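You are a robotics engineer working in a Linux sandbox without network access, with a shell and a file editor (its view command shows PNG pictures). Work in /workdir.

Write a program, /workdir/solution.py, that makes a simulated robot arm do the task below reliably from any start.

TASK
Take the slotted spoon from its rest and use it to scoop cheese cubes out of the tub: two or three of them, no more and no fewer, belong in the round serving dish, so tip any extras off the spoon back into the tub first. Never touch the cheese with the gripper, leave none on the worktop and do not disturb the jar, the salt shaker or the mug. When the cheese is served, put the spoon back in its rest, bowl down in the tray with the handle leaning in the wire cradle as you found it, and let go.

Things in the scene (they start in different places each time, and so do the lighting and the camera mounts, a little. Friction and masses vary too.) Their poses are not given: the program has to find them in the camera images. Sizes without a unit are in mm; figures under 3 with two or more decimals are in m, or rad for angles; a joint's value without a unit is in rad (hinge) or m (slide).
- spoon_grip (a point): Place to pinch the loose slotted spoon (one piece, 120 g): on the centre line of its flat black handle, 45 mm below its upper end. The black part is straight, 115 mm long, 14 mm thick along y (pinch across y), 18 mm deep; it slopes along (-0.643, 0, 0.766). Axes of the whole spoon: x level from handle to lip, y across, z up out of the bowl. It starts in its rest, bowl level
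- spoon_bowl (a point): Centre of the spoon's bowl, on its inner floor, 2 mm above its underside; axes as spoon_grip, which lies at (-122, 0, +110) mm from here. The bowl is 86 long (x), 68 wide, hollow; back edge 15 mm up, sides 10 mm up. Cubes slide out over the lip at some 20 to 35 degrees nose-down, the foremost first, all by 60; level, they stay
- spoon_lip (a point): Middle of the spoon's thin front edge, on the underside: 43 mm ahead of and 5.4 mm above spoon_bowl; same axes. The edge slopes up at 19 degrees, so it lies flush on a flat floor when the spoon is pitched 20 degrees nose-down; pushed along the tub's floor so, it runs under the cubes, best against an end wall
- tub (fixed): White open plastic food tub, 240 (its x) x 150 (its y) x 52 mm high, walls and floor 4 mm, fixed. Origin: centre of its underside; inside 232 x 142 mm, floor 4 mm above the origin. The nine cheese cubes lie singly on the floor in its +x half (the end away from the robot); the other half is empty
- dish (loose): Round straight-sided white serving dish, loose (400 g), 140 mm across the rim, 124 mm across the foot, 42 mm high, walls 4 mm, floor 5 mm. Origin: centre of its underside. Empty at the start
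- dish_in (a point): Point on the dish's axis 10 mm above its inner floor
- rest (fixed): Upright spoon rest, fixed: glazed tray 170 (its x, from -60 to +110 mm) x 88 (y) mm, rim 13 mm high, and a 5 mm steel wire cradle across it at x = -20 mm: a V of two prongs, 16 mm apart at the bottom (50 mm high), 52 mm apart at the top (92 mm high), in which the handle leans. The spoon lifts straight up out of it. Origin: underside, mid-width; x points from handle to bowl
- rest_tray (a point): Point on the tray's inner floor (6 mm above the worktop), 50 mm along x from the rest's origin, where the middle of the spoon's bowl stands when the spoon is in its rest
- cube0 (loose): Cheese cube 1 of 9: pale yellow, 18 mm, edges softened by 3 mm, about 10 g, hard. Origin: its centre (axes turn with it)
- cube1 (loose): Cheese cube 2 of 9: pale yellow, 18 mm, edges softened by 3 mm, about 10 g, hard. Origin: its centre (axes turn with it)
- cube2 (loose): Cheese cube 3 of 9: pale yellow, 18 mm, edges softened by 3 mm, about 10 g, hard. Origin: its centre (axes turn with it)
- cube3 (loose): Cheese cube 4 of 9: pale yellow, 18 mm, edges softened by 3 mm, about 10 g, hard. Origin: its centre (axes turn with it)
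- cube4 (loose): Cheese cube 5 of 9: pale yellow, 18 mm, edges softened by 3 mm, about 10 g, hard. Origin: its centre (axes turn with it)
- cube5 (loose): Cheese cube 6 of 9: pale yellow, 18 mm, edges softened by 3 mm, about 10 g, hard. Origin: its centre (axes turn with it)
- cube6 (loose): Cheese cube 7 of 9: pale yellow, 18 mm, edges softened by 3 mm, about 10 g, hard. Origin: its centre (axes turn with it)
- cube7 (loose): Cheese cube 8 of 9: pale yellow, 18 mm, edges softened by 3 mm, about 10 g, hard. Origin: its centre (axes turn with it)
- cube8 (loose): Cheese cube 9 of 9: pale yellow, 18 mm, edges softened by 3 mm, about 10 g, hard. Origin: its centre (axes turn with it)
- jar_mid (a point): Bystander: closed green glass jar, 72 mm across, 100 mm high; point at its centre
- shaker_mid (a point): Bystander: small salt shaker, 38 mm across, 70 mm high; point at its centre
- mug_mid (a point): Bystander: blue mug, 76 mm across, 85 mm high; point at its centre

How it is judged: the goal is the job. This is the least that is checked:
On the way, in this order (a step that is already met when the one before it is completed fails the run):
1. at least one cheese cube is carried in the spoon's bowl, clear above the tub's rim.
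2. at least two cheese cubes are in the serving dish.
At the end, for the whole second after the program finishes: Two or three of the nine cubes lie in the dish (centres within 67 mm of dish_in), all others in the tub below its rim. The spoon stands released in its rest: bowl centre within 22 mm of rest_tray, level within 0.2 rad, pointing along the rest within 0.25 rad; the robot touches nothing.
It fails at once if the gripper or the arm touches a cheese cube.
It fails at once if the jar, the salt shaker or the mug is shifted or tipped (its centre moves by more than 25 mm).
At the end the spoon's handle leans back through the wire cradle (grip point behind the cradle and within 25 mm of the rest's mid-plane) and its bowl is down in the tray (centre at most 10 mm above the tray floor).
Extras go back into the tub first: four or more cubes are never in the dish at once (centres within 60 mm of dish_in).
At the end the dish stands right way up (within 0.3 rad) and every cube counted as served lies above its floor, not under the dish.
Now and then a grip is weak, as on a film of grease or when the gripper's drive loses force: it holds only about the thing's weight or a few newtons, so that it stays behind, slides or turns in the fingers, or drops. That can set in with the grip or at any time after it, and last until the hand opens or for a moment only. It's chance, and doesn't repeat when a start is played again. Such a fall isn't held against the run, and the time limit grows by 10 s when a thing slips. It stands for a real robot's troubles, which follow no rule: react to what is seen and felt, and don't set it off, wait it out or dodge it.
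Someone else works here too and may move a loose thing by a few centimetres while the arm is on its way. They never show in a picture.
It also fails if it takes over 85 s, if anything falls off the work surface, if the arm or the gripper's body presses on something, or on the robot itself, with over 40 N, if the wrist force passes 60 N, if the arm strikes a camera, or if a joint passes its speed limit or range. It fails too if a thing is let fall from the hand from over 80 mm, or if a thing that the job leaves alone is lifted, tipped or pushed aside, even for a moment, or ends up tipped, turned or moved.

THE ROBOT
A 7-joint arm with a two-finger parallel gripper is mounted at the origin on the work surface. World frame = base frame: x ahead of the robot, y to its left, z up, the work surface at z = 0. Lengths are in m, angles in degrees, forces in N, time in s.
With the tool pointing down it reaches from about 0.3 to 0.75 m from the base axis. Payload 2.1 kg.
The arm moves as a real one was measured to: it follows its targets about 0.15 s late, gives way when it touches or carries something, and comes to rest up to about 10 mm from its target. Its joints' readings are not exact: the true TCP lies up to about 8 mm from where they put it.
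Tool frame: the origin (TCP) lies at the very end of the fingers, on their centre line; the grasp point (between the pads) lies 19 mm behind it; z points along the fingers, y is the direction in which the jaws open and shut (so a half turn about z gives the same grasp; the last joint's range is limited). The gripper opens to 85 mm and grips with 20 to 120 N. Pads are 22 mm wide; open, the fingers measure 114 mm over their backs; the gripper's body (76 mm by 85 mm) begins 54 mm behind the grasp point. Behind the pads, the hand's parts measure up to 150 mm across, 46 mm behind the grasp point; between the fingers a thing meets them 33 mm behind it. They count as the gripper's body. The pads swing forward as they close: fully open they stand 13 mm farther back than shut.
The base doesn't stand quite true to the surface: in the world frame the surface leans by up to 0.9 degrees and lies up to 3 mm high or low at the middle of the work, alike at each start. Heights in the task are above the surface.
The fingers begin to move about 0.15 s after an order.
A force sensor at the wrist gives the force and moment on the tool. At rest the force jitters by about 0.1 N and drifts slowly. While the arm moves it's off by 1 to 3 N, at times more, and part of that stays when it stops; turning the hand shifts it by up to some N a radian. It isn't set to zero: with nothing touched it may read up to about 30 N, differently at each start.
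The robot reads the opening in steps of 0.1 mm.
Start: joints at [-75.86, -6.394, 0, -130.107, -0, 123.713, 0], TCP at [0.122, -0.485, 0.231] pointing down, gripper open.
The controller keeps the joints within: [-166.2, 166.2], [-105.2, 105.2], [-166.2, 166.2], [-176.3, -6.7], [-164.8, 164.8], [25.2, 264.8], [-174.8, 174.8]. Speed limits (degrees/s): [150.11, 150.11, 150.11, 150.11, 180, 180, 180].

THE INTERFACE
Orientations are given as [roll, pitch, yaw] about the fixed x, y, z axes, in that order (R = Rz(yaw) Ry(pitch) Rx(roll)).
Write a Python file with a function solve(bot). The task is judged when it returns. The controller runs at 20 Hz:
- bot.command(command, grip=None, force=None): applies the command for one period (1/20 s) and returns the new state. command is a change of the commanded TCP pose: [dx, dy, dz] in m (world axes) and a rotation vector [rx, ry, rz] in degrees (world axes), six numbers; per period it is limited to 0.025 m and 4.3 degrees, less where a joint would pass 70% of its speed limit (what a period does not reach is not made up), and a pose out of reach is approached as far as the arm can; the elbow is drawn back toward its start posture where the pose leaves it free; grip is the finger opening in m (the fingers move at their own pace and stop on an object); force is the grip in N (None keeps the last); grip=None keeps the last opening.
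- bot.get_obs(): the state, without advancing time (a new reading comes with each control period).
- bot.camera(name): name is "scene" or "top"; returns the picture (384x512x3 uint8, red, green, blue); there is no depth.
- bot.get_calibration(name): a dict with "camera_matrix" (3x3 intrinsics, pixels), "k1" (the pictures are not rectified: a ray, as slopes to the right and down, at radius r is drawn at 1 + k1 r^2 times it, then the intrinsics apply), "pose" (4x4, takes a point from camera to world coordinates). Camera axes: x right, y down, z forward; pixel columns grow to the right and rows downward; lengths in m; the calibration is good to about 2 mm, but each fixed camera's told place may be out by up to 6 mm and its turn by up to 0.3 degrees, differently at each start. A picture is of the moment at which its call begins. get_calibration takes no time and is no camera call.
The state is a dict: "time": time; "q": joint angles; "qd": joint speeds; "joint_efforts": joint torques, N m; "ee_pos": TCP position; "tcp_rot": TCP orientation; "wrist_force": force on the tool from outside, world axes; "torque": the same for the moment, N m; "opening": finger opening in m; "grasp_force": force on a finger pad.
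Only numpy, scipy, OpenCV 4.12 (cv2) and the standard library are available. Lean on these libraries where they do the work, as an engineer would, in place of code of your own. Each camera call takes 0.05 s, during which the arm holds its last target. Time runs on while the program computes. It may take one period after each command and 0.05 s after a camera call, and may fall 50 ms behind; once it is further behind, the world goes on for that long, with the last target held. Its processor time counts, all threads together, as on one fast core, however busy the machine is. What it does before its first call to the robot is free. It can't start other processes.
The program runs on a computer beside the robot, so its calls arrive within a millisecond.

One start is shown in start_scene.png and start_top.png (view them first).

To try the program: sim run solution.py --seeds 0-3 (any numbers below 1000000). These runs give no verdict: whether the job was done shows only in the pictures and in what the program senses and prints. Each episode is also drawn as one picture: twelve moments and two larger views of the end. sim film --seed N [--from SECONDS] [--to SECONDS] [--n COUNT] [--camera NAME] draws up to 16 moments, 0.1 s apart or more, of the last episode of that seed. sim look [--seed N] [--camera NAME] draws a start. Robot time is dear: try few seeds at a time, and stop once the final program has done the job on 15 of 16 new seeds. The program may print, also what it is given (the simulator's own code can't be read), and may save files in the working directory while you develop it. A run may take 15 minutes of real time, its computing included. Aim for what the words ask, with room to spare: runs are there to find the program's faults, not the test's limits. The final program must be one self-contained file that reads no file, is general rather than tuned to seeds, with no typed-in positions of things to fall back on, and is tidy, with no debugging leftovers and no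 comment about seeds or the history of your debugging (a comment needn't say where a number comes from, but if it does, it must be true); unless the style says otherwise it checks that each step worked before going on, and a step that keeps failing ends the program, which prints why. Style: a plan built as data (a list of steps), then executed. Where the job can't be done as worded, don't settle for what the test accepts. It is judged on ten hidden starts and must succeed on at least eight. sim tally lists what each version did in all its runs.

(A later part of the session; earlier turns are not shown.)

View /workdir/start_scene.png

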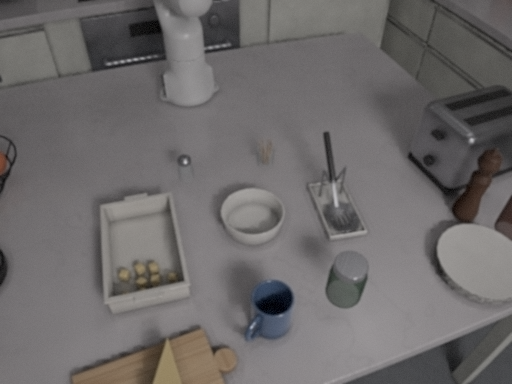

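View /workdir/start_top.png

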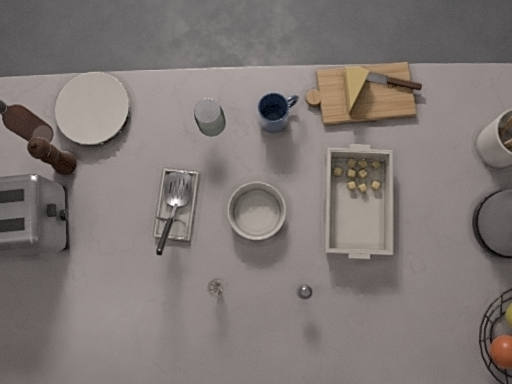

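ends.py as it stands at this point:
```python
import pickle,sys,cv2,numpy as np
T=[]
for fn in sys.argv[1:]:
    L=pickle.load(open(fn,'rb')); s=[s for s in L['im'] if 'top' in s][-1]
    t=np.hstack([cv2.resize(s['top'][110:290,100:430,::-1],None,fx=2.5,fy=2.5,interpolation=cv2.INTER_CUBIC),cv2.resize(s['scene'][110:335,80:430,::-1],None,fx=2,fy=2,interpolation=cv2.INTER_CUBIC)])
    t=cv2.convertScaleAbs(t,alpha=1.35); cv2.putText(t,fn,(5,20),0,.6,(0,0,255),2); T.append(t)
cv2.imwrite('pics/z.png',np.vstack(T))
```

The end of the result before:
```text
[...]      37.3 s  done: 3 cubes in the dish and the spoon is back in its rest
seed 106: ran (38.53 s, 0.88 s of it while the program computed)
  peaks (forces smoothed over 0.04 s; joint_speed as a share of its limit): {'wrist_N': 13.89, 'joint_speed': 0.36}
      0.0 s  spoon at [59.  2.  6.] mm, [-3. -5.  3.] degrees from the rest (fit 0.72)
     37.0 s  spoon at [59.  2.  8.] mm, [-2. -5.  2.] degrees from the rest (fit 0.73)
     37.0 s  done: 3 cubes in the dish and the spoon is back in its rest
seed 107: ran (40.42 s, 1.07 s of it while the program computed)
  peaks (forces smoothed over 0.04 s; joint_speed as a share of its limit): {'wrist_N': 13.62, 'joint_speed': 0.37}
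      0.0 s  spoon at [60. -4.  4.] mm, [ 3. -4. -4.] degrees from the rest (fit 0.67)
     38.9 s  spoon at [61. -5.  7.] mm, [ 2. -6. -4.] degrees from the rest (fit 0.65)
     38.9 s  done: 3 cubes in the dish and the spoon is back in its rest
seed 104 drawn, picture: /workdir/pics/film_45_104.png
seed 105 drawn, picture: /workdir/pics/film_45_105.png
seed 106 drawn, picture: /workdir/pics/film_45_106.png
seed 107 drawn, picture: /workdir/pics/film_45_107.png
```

```bash
cd /workdir; sim run solution.py --seeds 108-111 > r2.txt; sim run solution.py --seeds 112-115 >> r2.txt; grep -E "^seed.*ran|peaks|failed|done|giving|many|tip back|spoon at|rror" r2.txt
cat > fin.py <<'E'
import glob,cv2,numpy as np
for name,rng in(('a',range(100,108)),('b',range(108,116))):
    T=[]
    for s in rng:
        im=cv2.imread(glob.glob(f'pics/film_*_{s}.png')[0])[675:]
        t=cv2.convertScaleAbs(cv2.resize(im[90:330,110:510],None,fx=2,fy=2,interpolation=cv2.INTER_CUBIC),alpha=1.3); cv2.putText(t,str(s),(5,25),0,.9,(0,0,255),2); T.append(t)
    cv2.imwrite(f'pics/{name}.png',np.vstack([np.hstack(T[i:i+2]) for i in range(0,8,2)]))
E
python3 fin.py
```

View /workdir/pics/a.png

View /workdir/pics/b.png

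```text
seed 108: ran (40.46 s, 0.91 s of it while the program computed)
  peaks (forces smoothed over 0.04 s; joint_speed as a share of its limit): {'wrist_N': 13.96, 'joint_speed': 0.37}; upsets: ['dish was moved 27 mm at 2.3 s']
      0.0 s  spoon at [60.  4.  3.] mm, [ 3. -5. -1.] degrees from the rest (fit 0.73)
     38.9 s  spoon at [61.  2.  4.] mm, [ 3. -5. -3.] degrees from the rest (fit 0.70)
     38.9 s  done: 3 cubes in the dish and the spoon is back in its rest
seed 109: ran (37.67 s, 0.92 s of it while the program computed)
  peaks (forces smoothed over 0.04 s; joint_speed as a share of its limit): {'wrist_N': 14.4, 'joint_speed': 0.35}
      0.0 s  spoon at [60.  3.  7.] mm, [-2. -5.  3.] degrees from the rest (fit 0.63)
     36.1 s  spoon at [56. -4.  3.] mm, [-3. -3. -1.] degrees from the rest (fit 0.64)
     36.1 s  done: 3 cubes in the dish and the spoon is back in its rest
seed 110: ran (37.84 s, 0.89 s of it while the program computed)
  peaks (forces smoothed over 0.04 s; joint_speed as a share of its limit): {'wrist_N': 14.34, 'joint_speed': 0.34}
      0.0 s  spoon at [58. -3. 11.] mm, [-2. -5. -1.] degrees from the rest (fit 0.75)
     36.3 s  spoon at [60. -2. 12.] mm, [-2. -6. -0.] degrees from the rest (fit 0.72)
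     36.3 s  done: 3 cubes in the dish and the spoon is back in its rest
seed 111: ran (38.28 s, 0.88 s of it while the program computed)
  peaks (forces smoothed over 0.04 s; joint_speed as a share of its limit): {'wrist_N': 13.63, 'joint_speed': 0.36}
      0.0 s  spoon at [58. -2. 10.] mm, [-1. -5. -1.] degrees from the rest (fit 0.76)
     36.8 s  spoon at [57. -1. 10.] mm, [-2. -4.  1.] degrees from the rest (fit 0.74)
     36.8 s  done: 3 cubes in the dish and the spoon is back in its rest
seed 112: ran (55.48 s, 1.07 s of it while the program computed)
  peaks (forces smoothed over 0.04 s; joint_speed as a share of its limit): {'wrist_N': 13.98, 'joint_speed': 0.35}
      0.0 s  spoon at [59. -3.  5.] mm, [-2. -5. -0.] degrees from the rest (fit 0.64)
     20.2 s  tip back extras
     27.8 s  'tip back extras' failed: too many cubes slid off
     54.0 s  spoon at [58. -4.  5.] mm, [-3. -5.  1.] degrees from the rest (fit 0.64)
     54.0 s  done: 3 cubes in the dish and the spoon is back in its rest
seed 113: ran (39.63 s, 0.88 s of it while the program computed)
  peaks (forces smoothed over 0.04 s; joint_speed as a share of its limit): {'wrist_N': 13.79, 'joint_speed': 0.35}
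      0.0 s  spoon at [59.  4.  3.] mm, [ 2. -5. -1.] degrees from the rest (fit 0.72)
     38.1 s  spoon at [60. -0.  5.] mm, [ 2. -6. -2.] degrees from the rest (fit 0.71)
     38.1 s  done: 2 cubes in the dish and the spoon is back in its rest
seed 114: ran (39.13 s, 0.92 s of it while the program computed)
  peaks (forces smoothed over 0.04 s; joint_speed as a share of its limit): {'wrist_N': 13.88, 'joint_speed': 0.35}
      0.0 s  spoon at [60.  5. 10.] mm, [ 1. -6.  1.] degrees from the rest (fit 0.69)
     37.6 s  spoon at [60.  4. 10.] mm, [-1. -6.  1.] degrees from the rest (fit 0.67)
     37.6 s  done: 2 cubes in the dish and the spoon is back in its rest
seed 115: ran (40.01 s, 0.91 s of it while the program computed)
  peaks (forces smoothed over 0.04 s; joint_speed as a share of its limit): {'wrist_N': 14.0, 'joint_speed': 0.32}
      0.0 s  spoon at [60.  2.  3.] mm, [ 1. -5. -0.] degrees from the rest (fit 0.68)
     38.5 s  spoon at [60.  3.  3.] mm, [ 1. -5.  1.] degrees from the rest (fit 0.69)
     38.5 s  done: 3 cubes in the dish and the spoon is back in its rest
```

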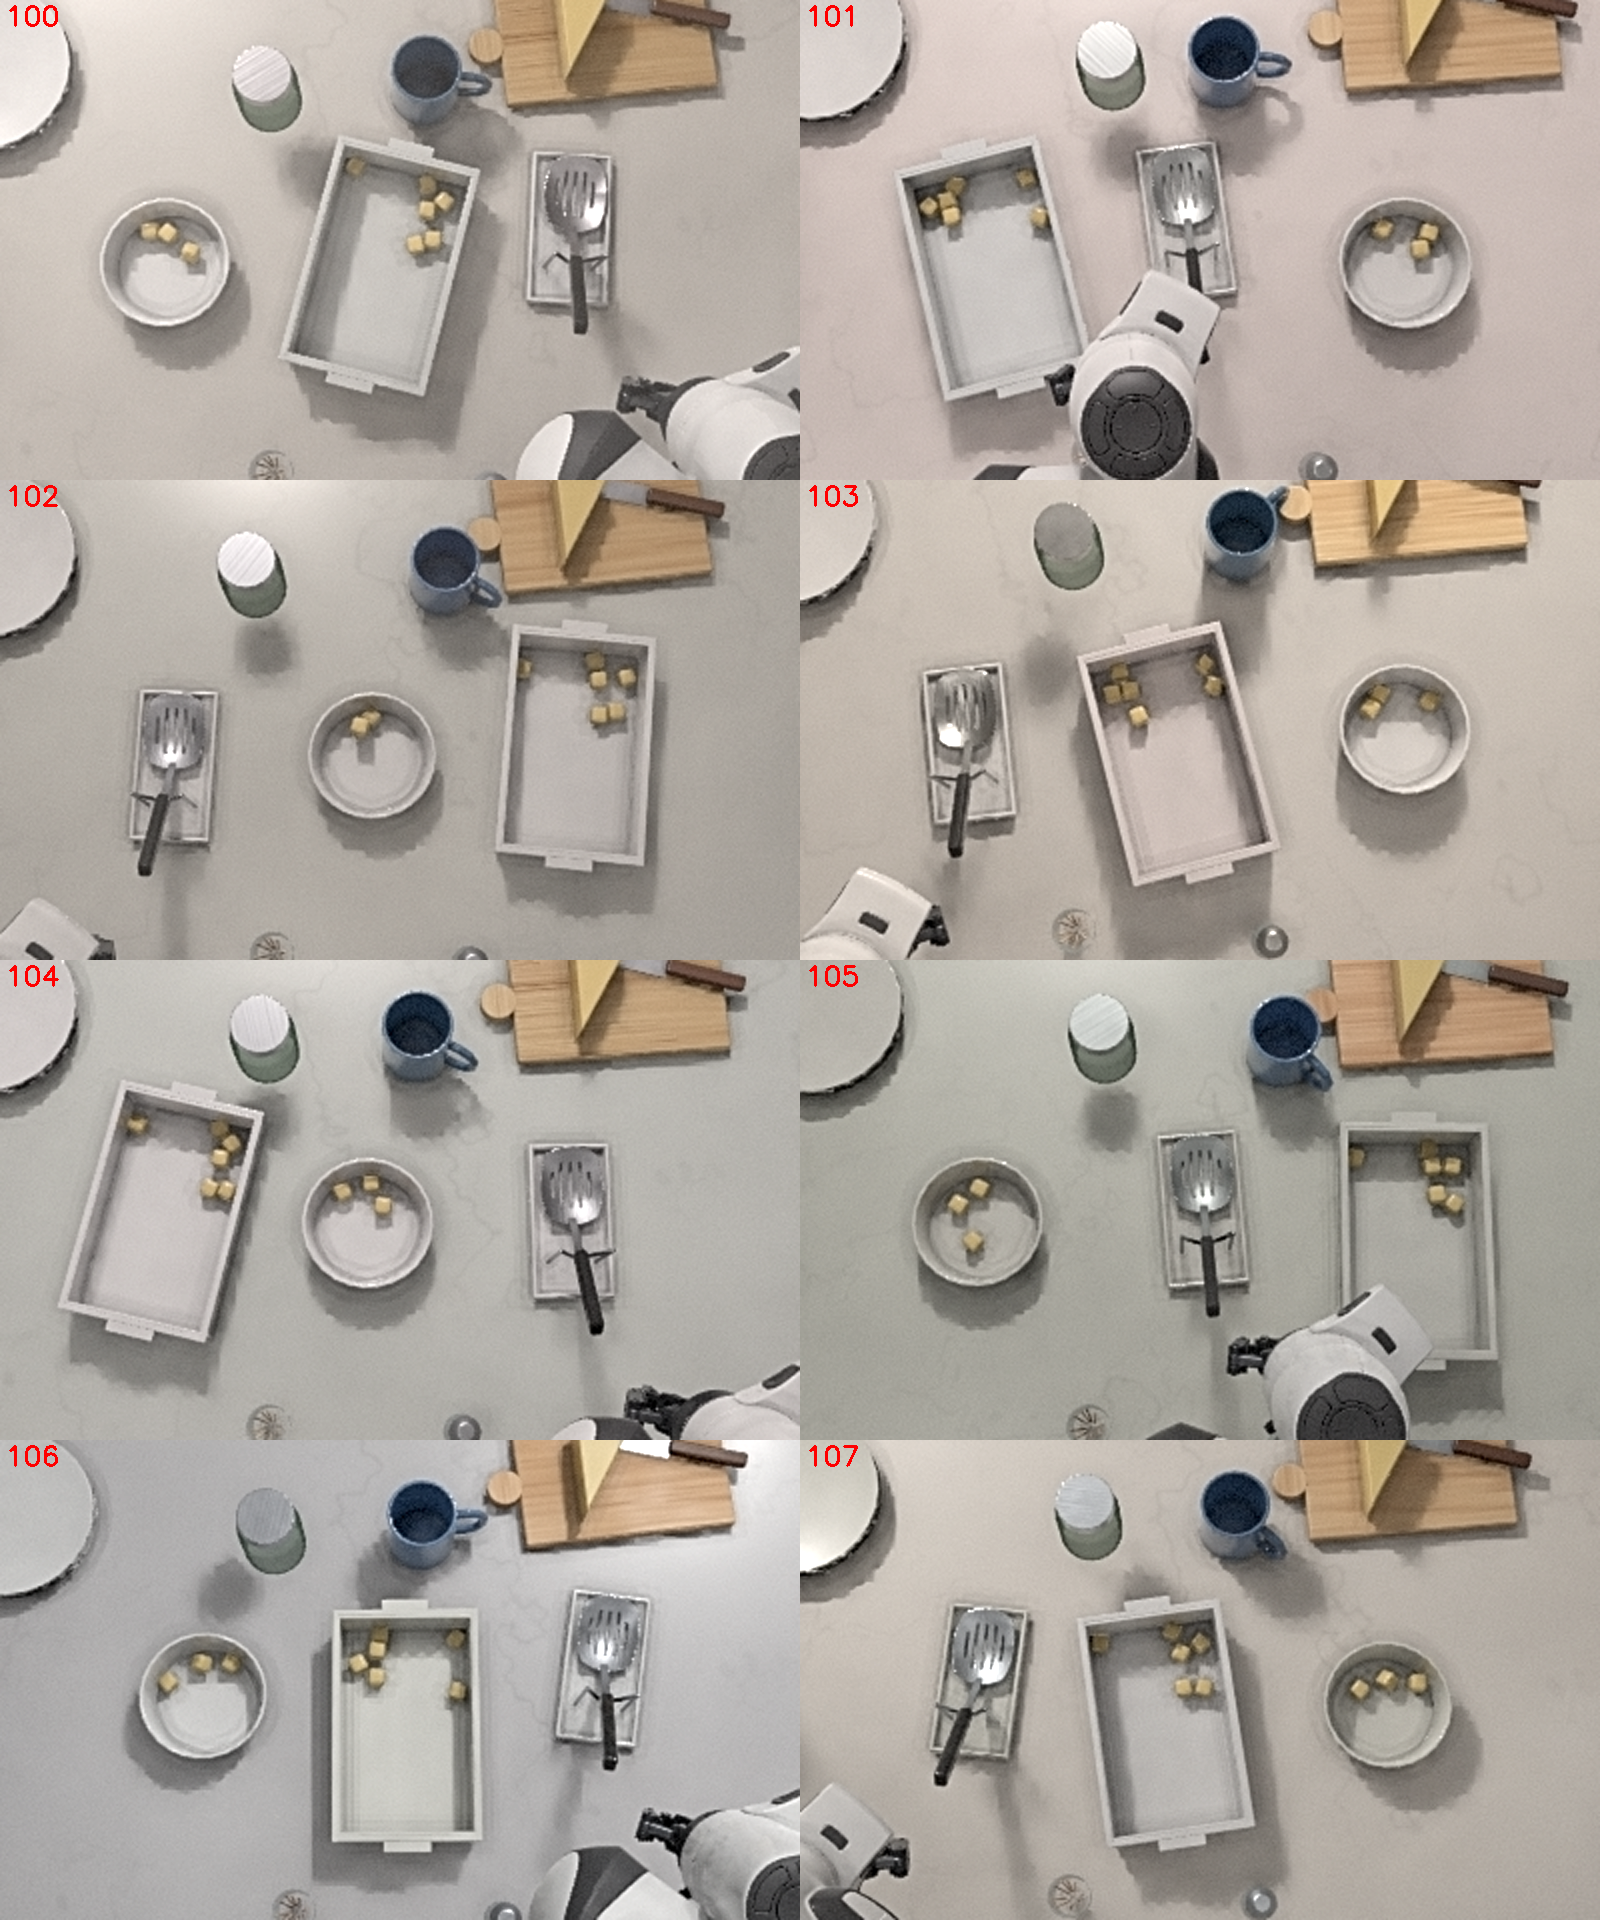

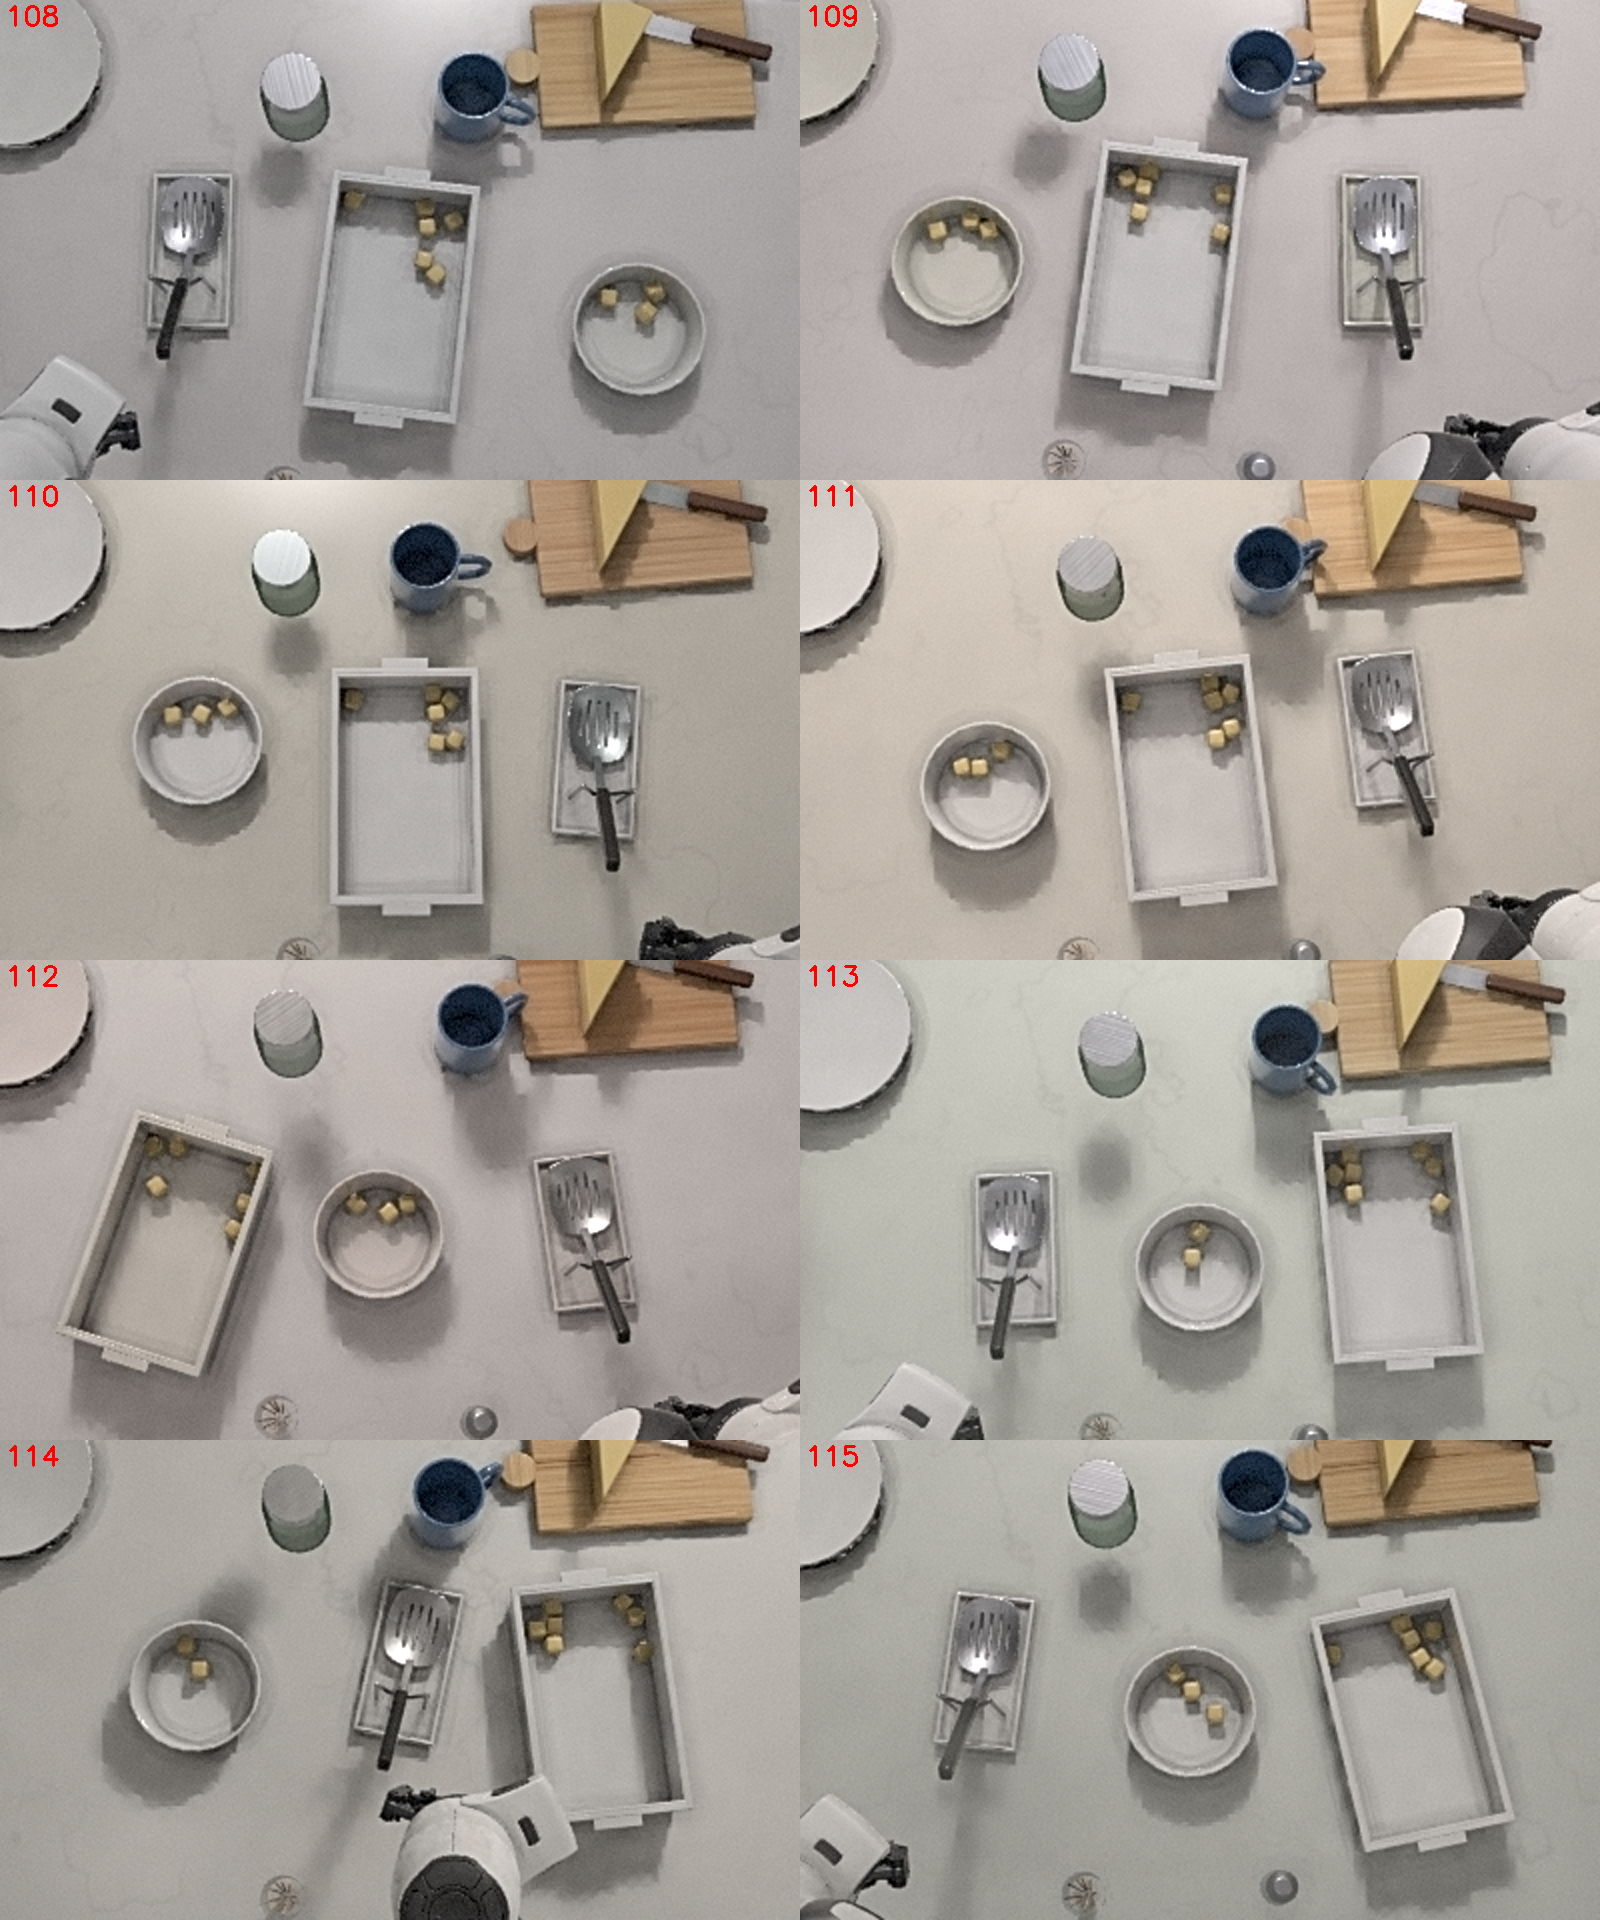

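```bash
cd /workdir; sed -n '/seed 102: ran/,/seed 103: ran/p' r1.txt | grep cubes; sed -n '/seed 112: ran/,/seed 113: ran/p' r2.txt | grep cubes; python3 -c "
import cv2,numpy as np
im=cv2.imread('pics/film_41_102.png')[675:]
a=cv2.resize(im[140:260,250:450],None,fx=5,fy=5,interpolation=cv2.INTER_CUBIC); b=cv2.resize(im[220:380,700:960],None,fx=3.75,fy=3.75,interpolation=cv2.INTER_CUBIC)
cv2.imwrite('pics/z.png',cv2.convertScaleAbs(np.hstack([a,b]),alpha=1.5))"; sim tally solution.py; grep -n -i -E "seed|debug|pickle|open\(" solution.py
```

View /workdir/pics/z.png

```text
      8.4 s  cubes on the spoon: 0 (0.0 by colour)
     21.2 s  cubes on the spoon: 3 (3.1 by colour)
     23.9 s  cubes on the spoon: 3 (2.8 by colour)
     32.5 s  cubes on the spoon: 0 (0.0 by colour)
     32.5 s  cubes in the dish: 2 (2.1 by colour)
     38.4 s  done: 2 cubes in the dish and the spoon is back in its rest
      7.0 s  cubes on the spoon: 0 (0.0 by colour)
     20.2 s  cubes on the spoon: 4 (3.1 by colour)
     27.8 s  cubes on the spoon: 0 (0.0 by colour)
     27.8 s  'tip back extras' failed: too many cubes slid off
     37.1 s  cubes on the spoon: 3 (3.3 by colour)
     39.9 s  cubes on the spoon: 3 (3.3 by colour)
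     48.5 s  cubes on the spoon: 0 (0.0 by colour)
     48.5 s  cubes in the dish: 3 (3.1 by colour)
     54.0 s  done: 3 cubes in the dish and the spoon is back in its rest
versions 1-5: 21 runs
version 6, xf.py: 1 runs, on seeds 6; peak wrist force 4 N, highest fall 70 mm, largest shift of a thing to be left alone 0 mm
version 7, xf.py: 1 runs, on seeds 8; peak wrist force 15 N, highest fall 23 mm, largest shift of a thing to be left alone 0 mm
version 8, xf.py: 1 runs, on seeds 6; peak wrist force 4 N, highest fall 70 mm, largest shift of a thing to be left alone 0 mm
version 9, xf.py: 1 runs, on seeds 9; peak wrist force 39 N, highest fall 39 mm, largest shift of a thing to be left alone 0 mm
version 10, xf.py: 1 runs, on seeds 6; peak wrist force 15 N, highest fall 70 mm, largest shift of a thing to be left alone 0 mm
version 11, xf.py: 1 runs, on seeds 9; peak wrist force 31 N, highest fall 30 mm, largest shift of a thing to be left alone 0 mm
version 12, xf.py: 1 runs, on seeds 8; peak wrist force 14 N, highest fall 15 mm, largest shift of a thing to be left alone 0 mm
version 13, x.py: 6 runs, on seeds 10-15; peak wrist force 14 N, highest fall 24 mm, largest shift of a thing to be left alone 0 mm
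version 14, xf.py: 1 runs, on seeds 8; peak wrist force 35 N, highest fall 18 mm, largest shift of a thing to be left alone 0 mm
version 15, xf.py: 1 runs, on seeds 10; peak wrist force 15 N, highest fall 24 mm, largest shift of a thing to be left alone 0 mm
version 16, xf.py: 1 runs, on seeds 11; peak wrist force 13 N, highest fall 22 mm, largest shift of a thing to be left alone 0 mm
version 17, solution.py as it stands: 16 runs, on seeds 100-115; peak wrist force 15 N, highest fall 26 mm, largest shift of a thing to be left alone 0 mm
```

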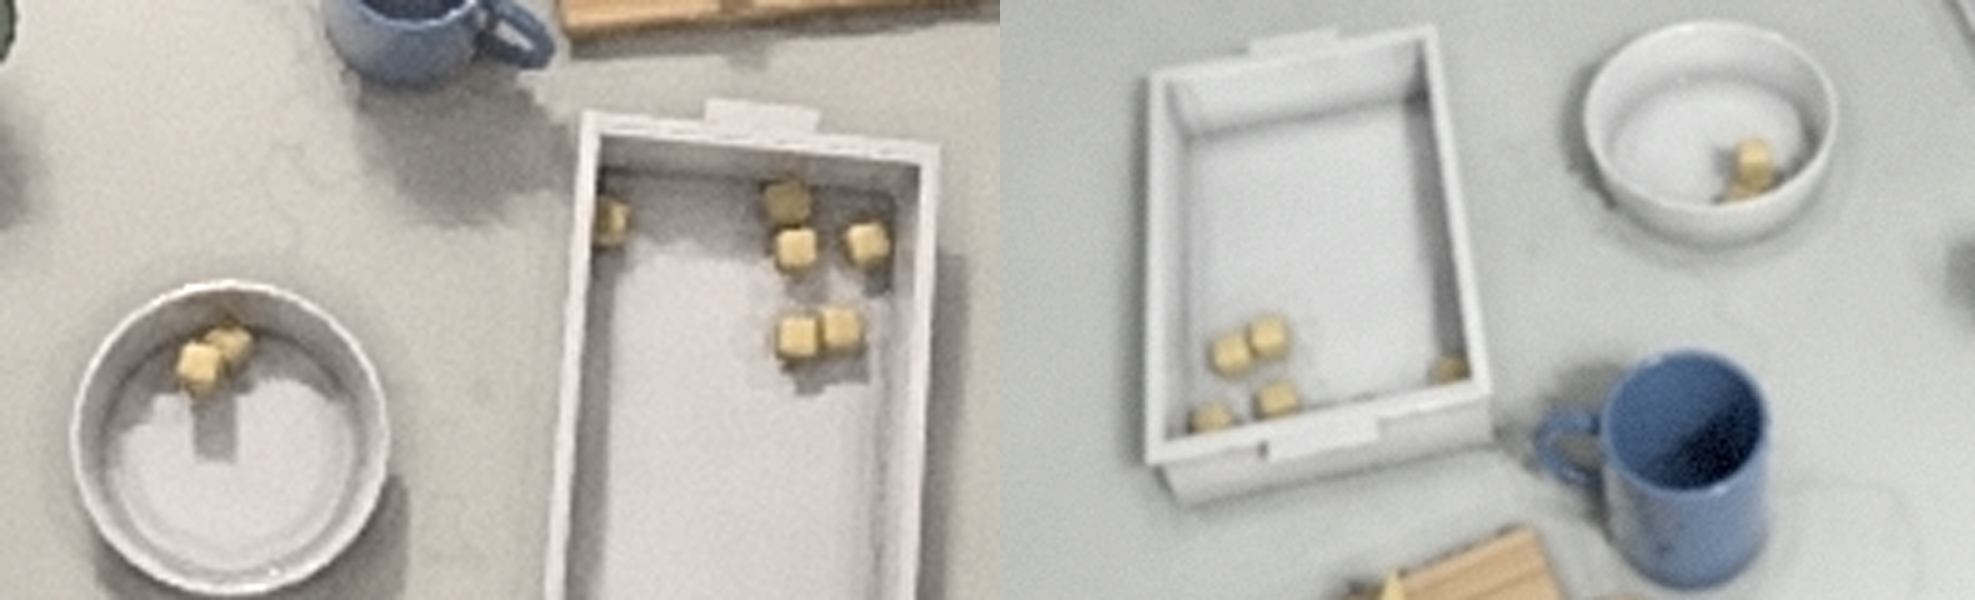

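```bash
cd /workdir; sim film --seed 102 --from 25.6 --to 28.4 --n 8 --camera scene; f=$(ls -t pics/part_*_102.png|head -1); python3 -c "
import cv2,sys,numpy as np
im=cv2.imread('$f'); print(im.shape); h,w=im.shape[0]//2,im.shape[1]//4
T=[cv2.resize(im[r*h+int(.42*h):r*h+int(.72*h),c*w+int(.36*w):c*w+int(.64*w)],(450,360),interpolation=cv2.INTER_CUBIC) for r in(0,1) for c in range(4)]
cv2.imwrite('pics/z.png',cv2.convertScaleAbs(np.vstack([np.hstack(T[:4]),np.hstack(T[4:])]),alpha=1.5))"
```

View /workdir/pics/z.png

```text
picture: /workdir/pics/part_3_102.png
(900, 1200, 3)
```

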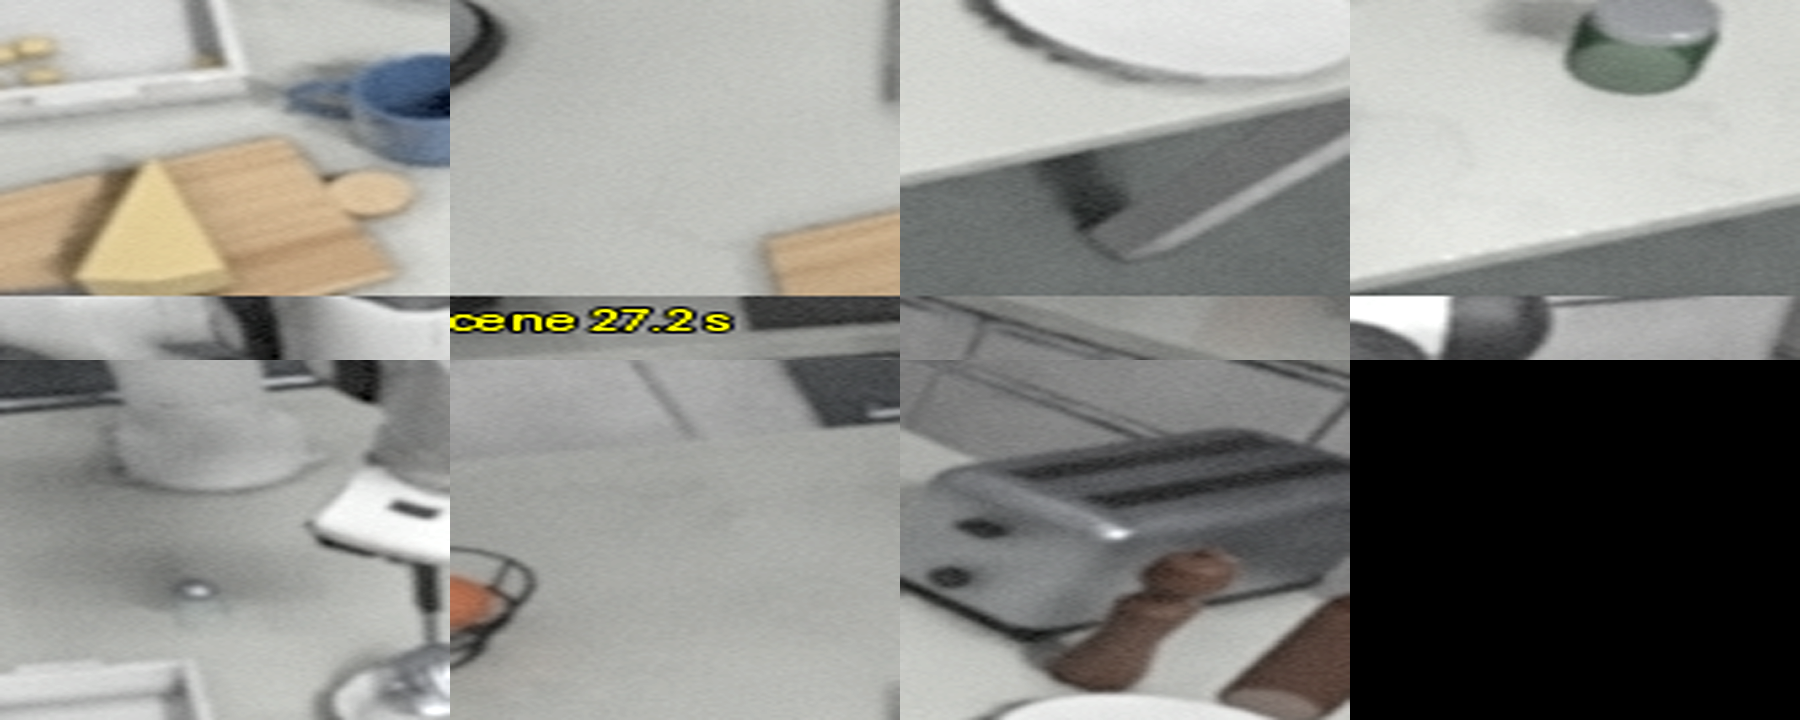

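```bash
cd /workdir; python3 -c "
import cv2,numpy as np
im=cv2.imread('pics/part_3_102.png')
T=[cv2.resize(im[(i//3)*300+125:(i//3)*300+205,(i%3)*400+150:(i%3)*400+250],(450,360),interpolation=cv2.INTER_CUBIC) for i in range(8)]
cv2.imwrite('pics/z.png',cv2.convertScaleAbs(np.vstack([np.hstack(T[:4]),np.hstack(T[4:])]),alpha=1.4))"
```

View /workdir/pics/z.png

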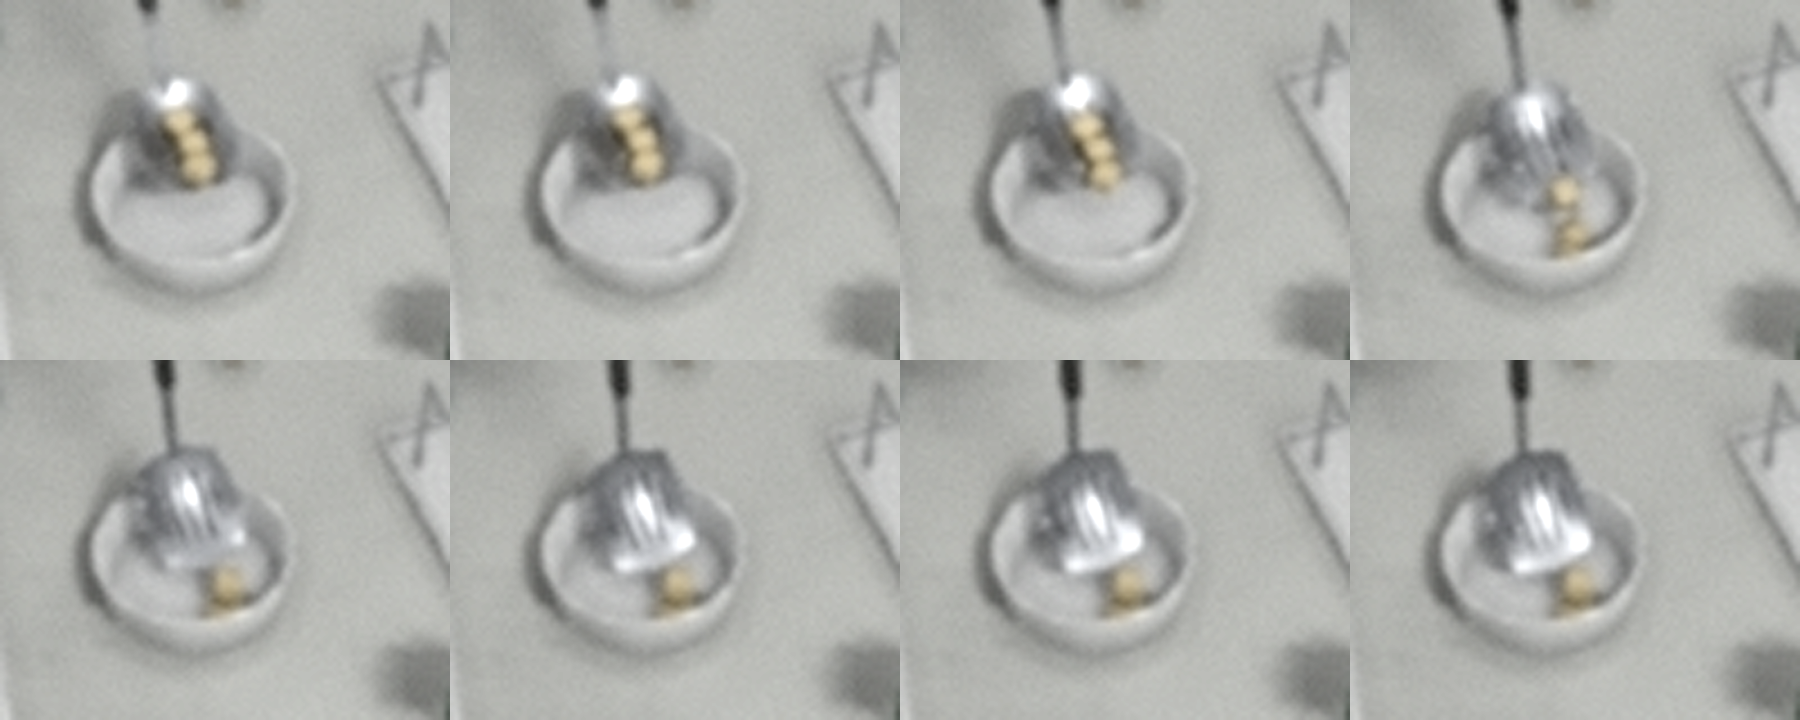

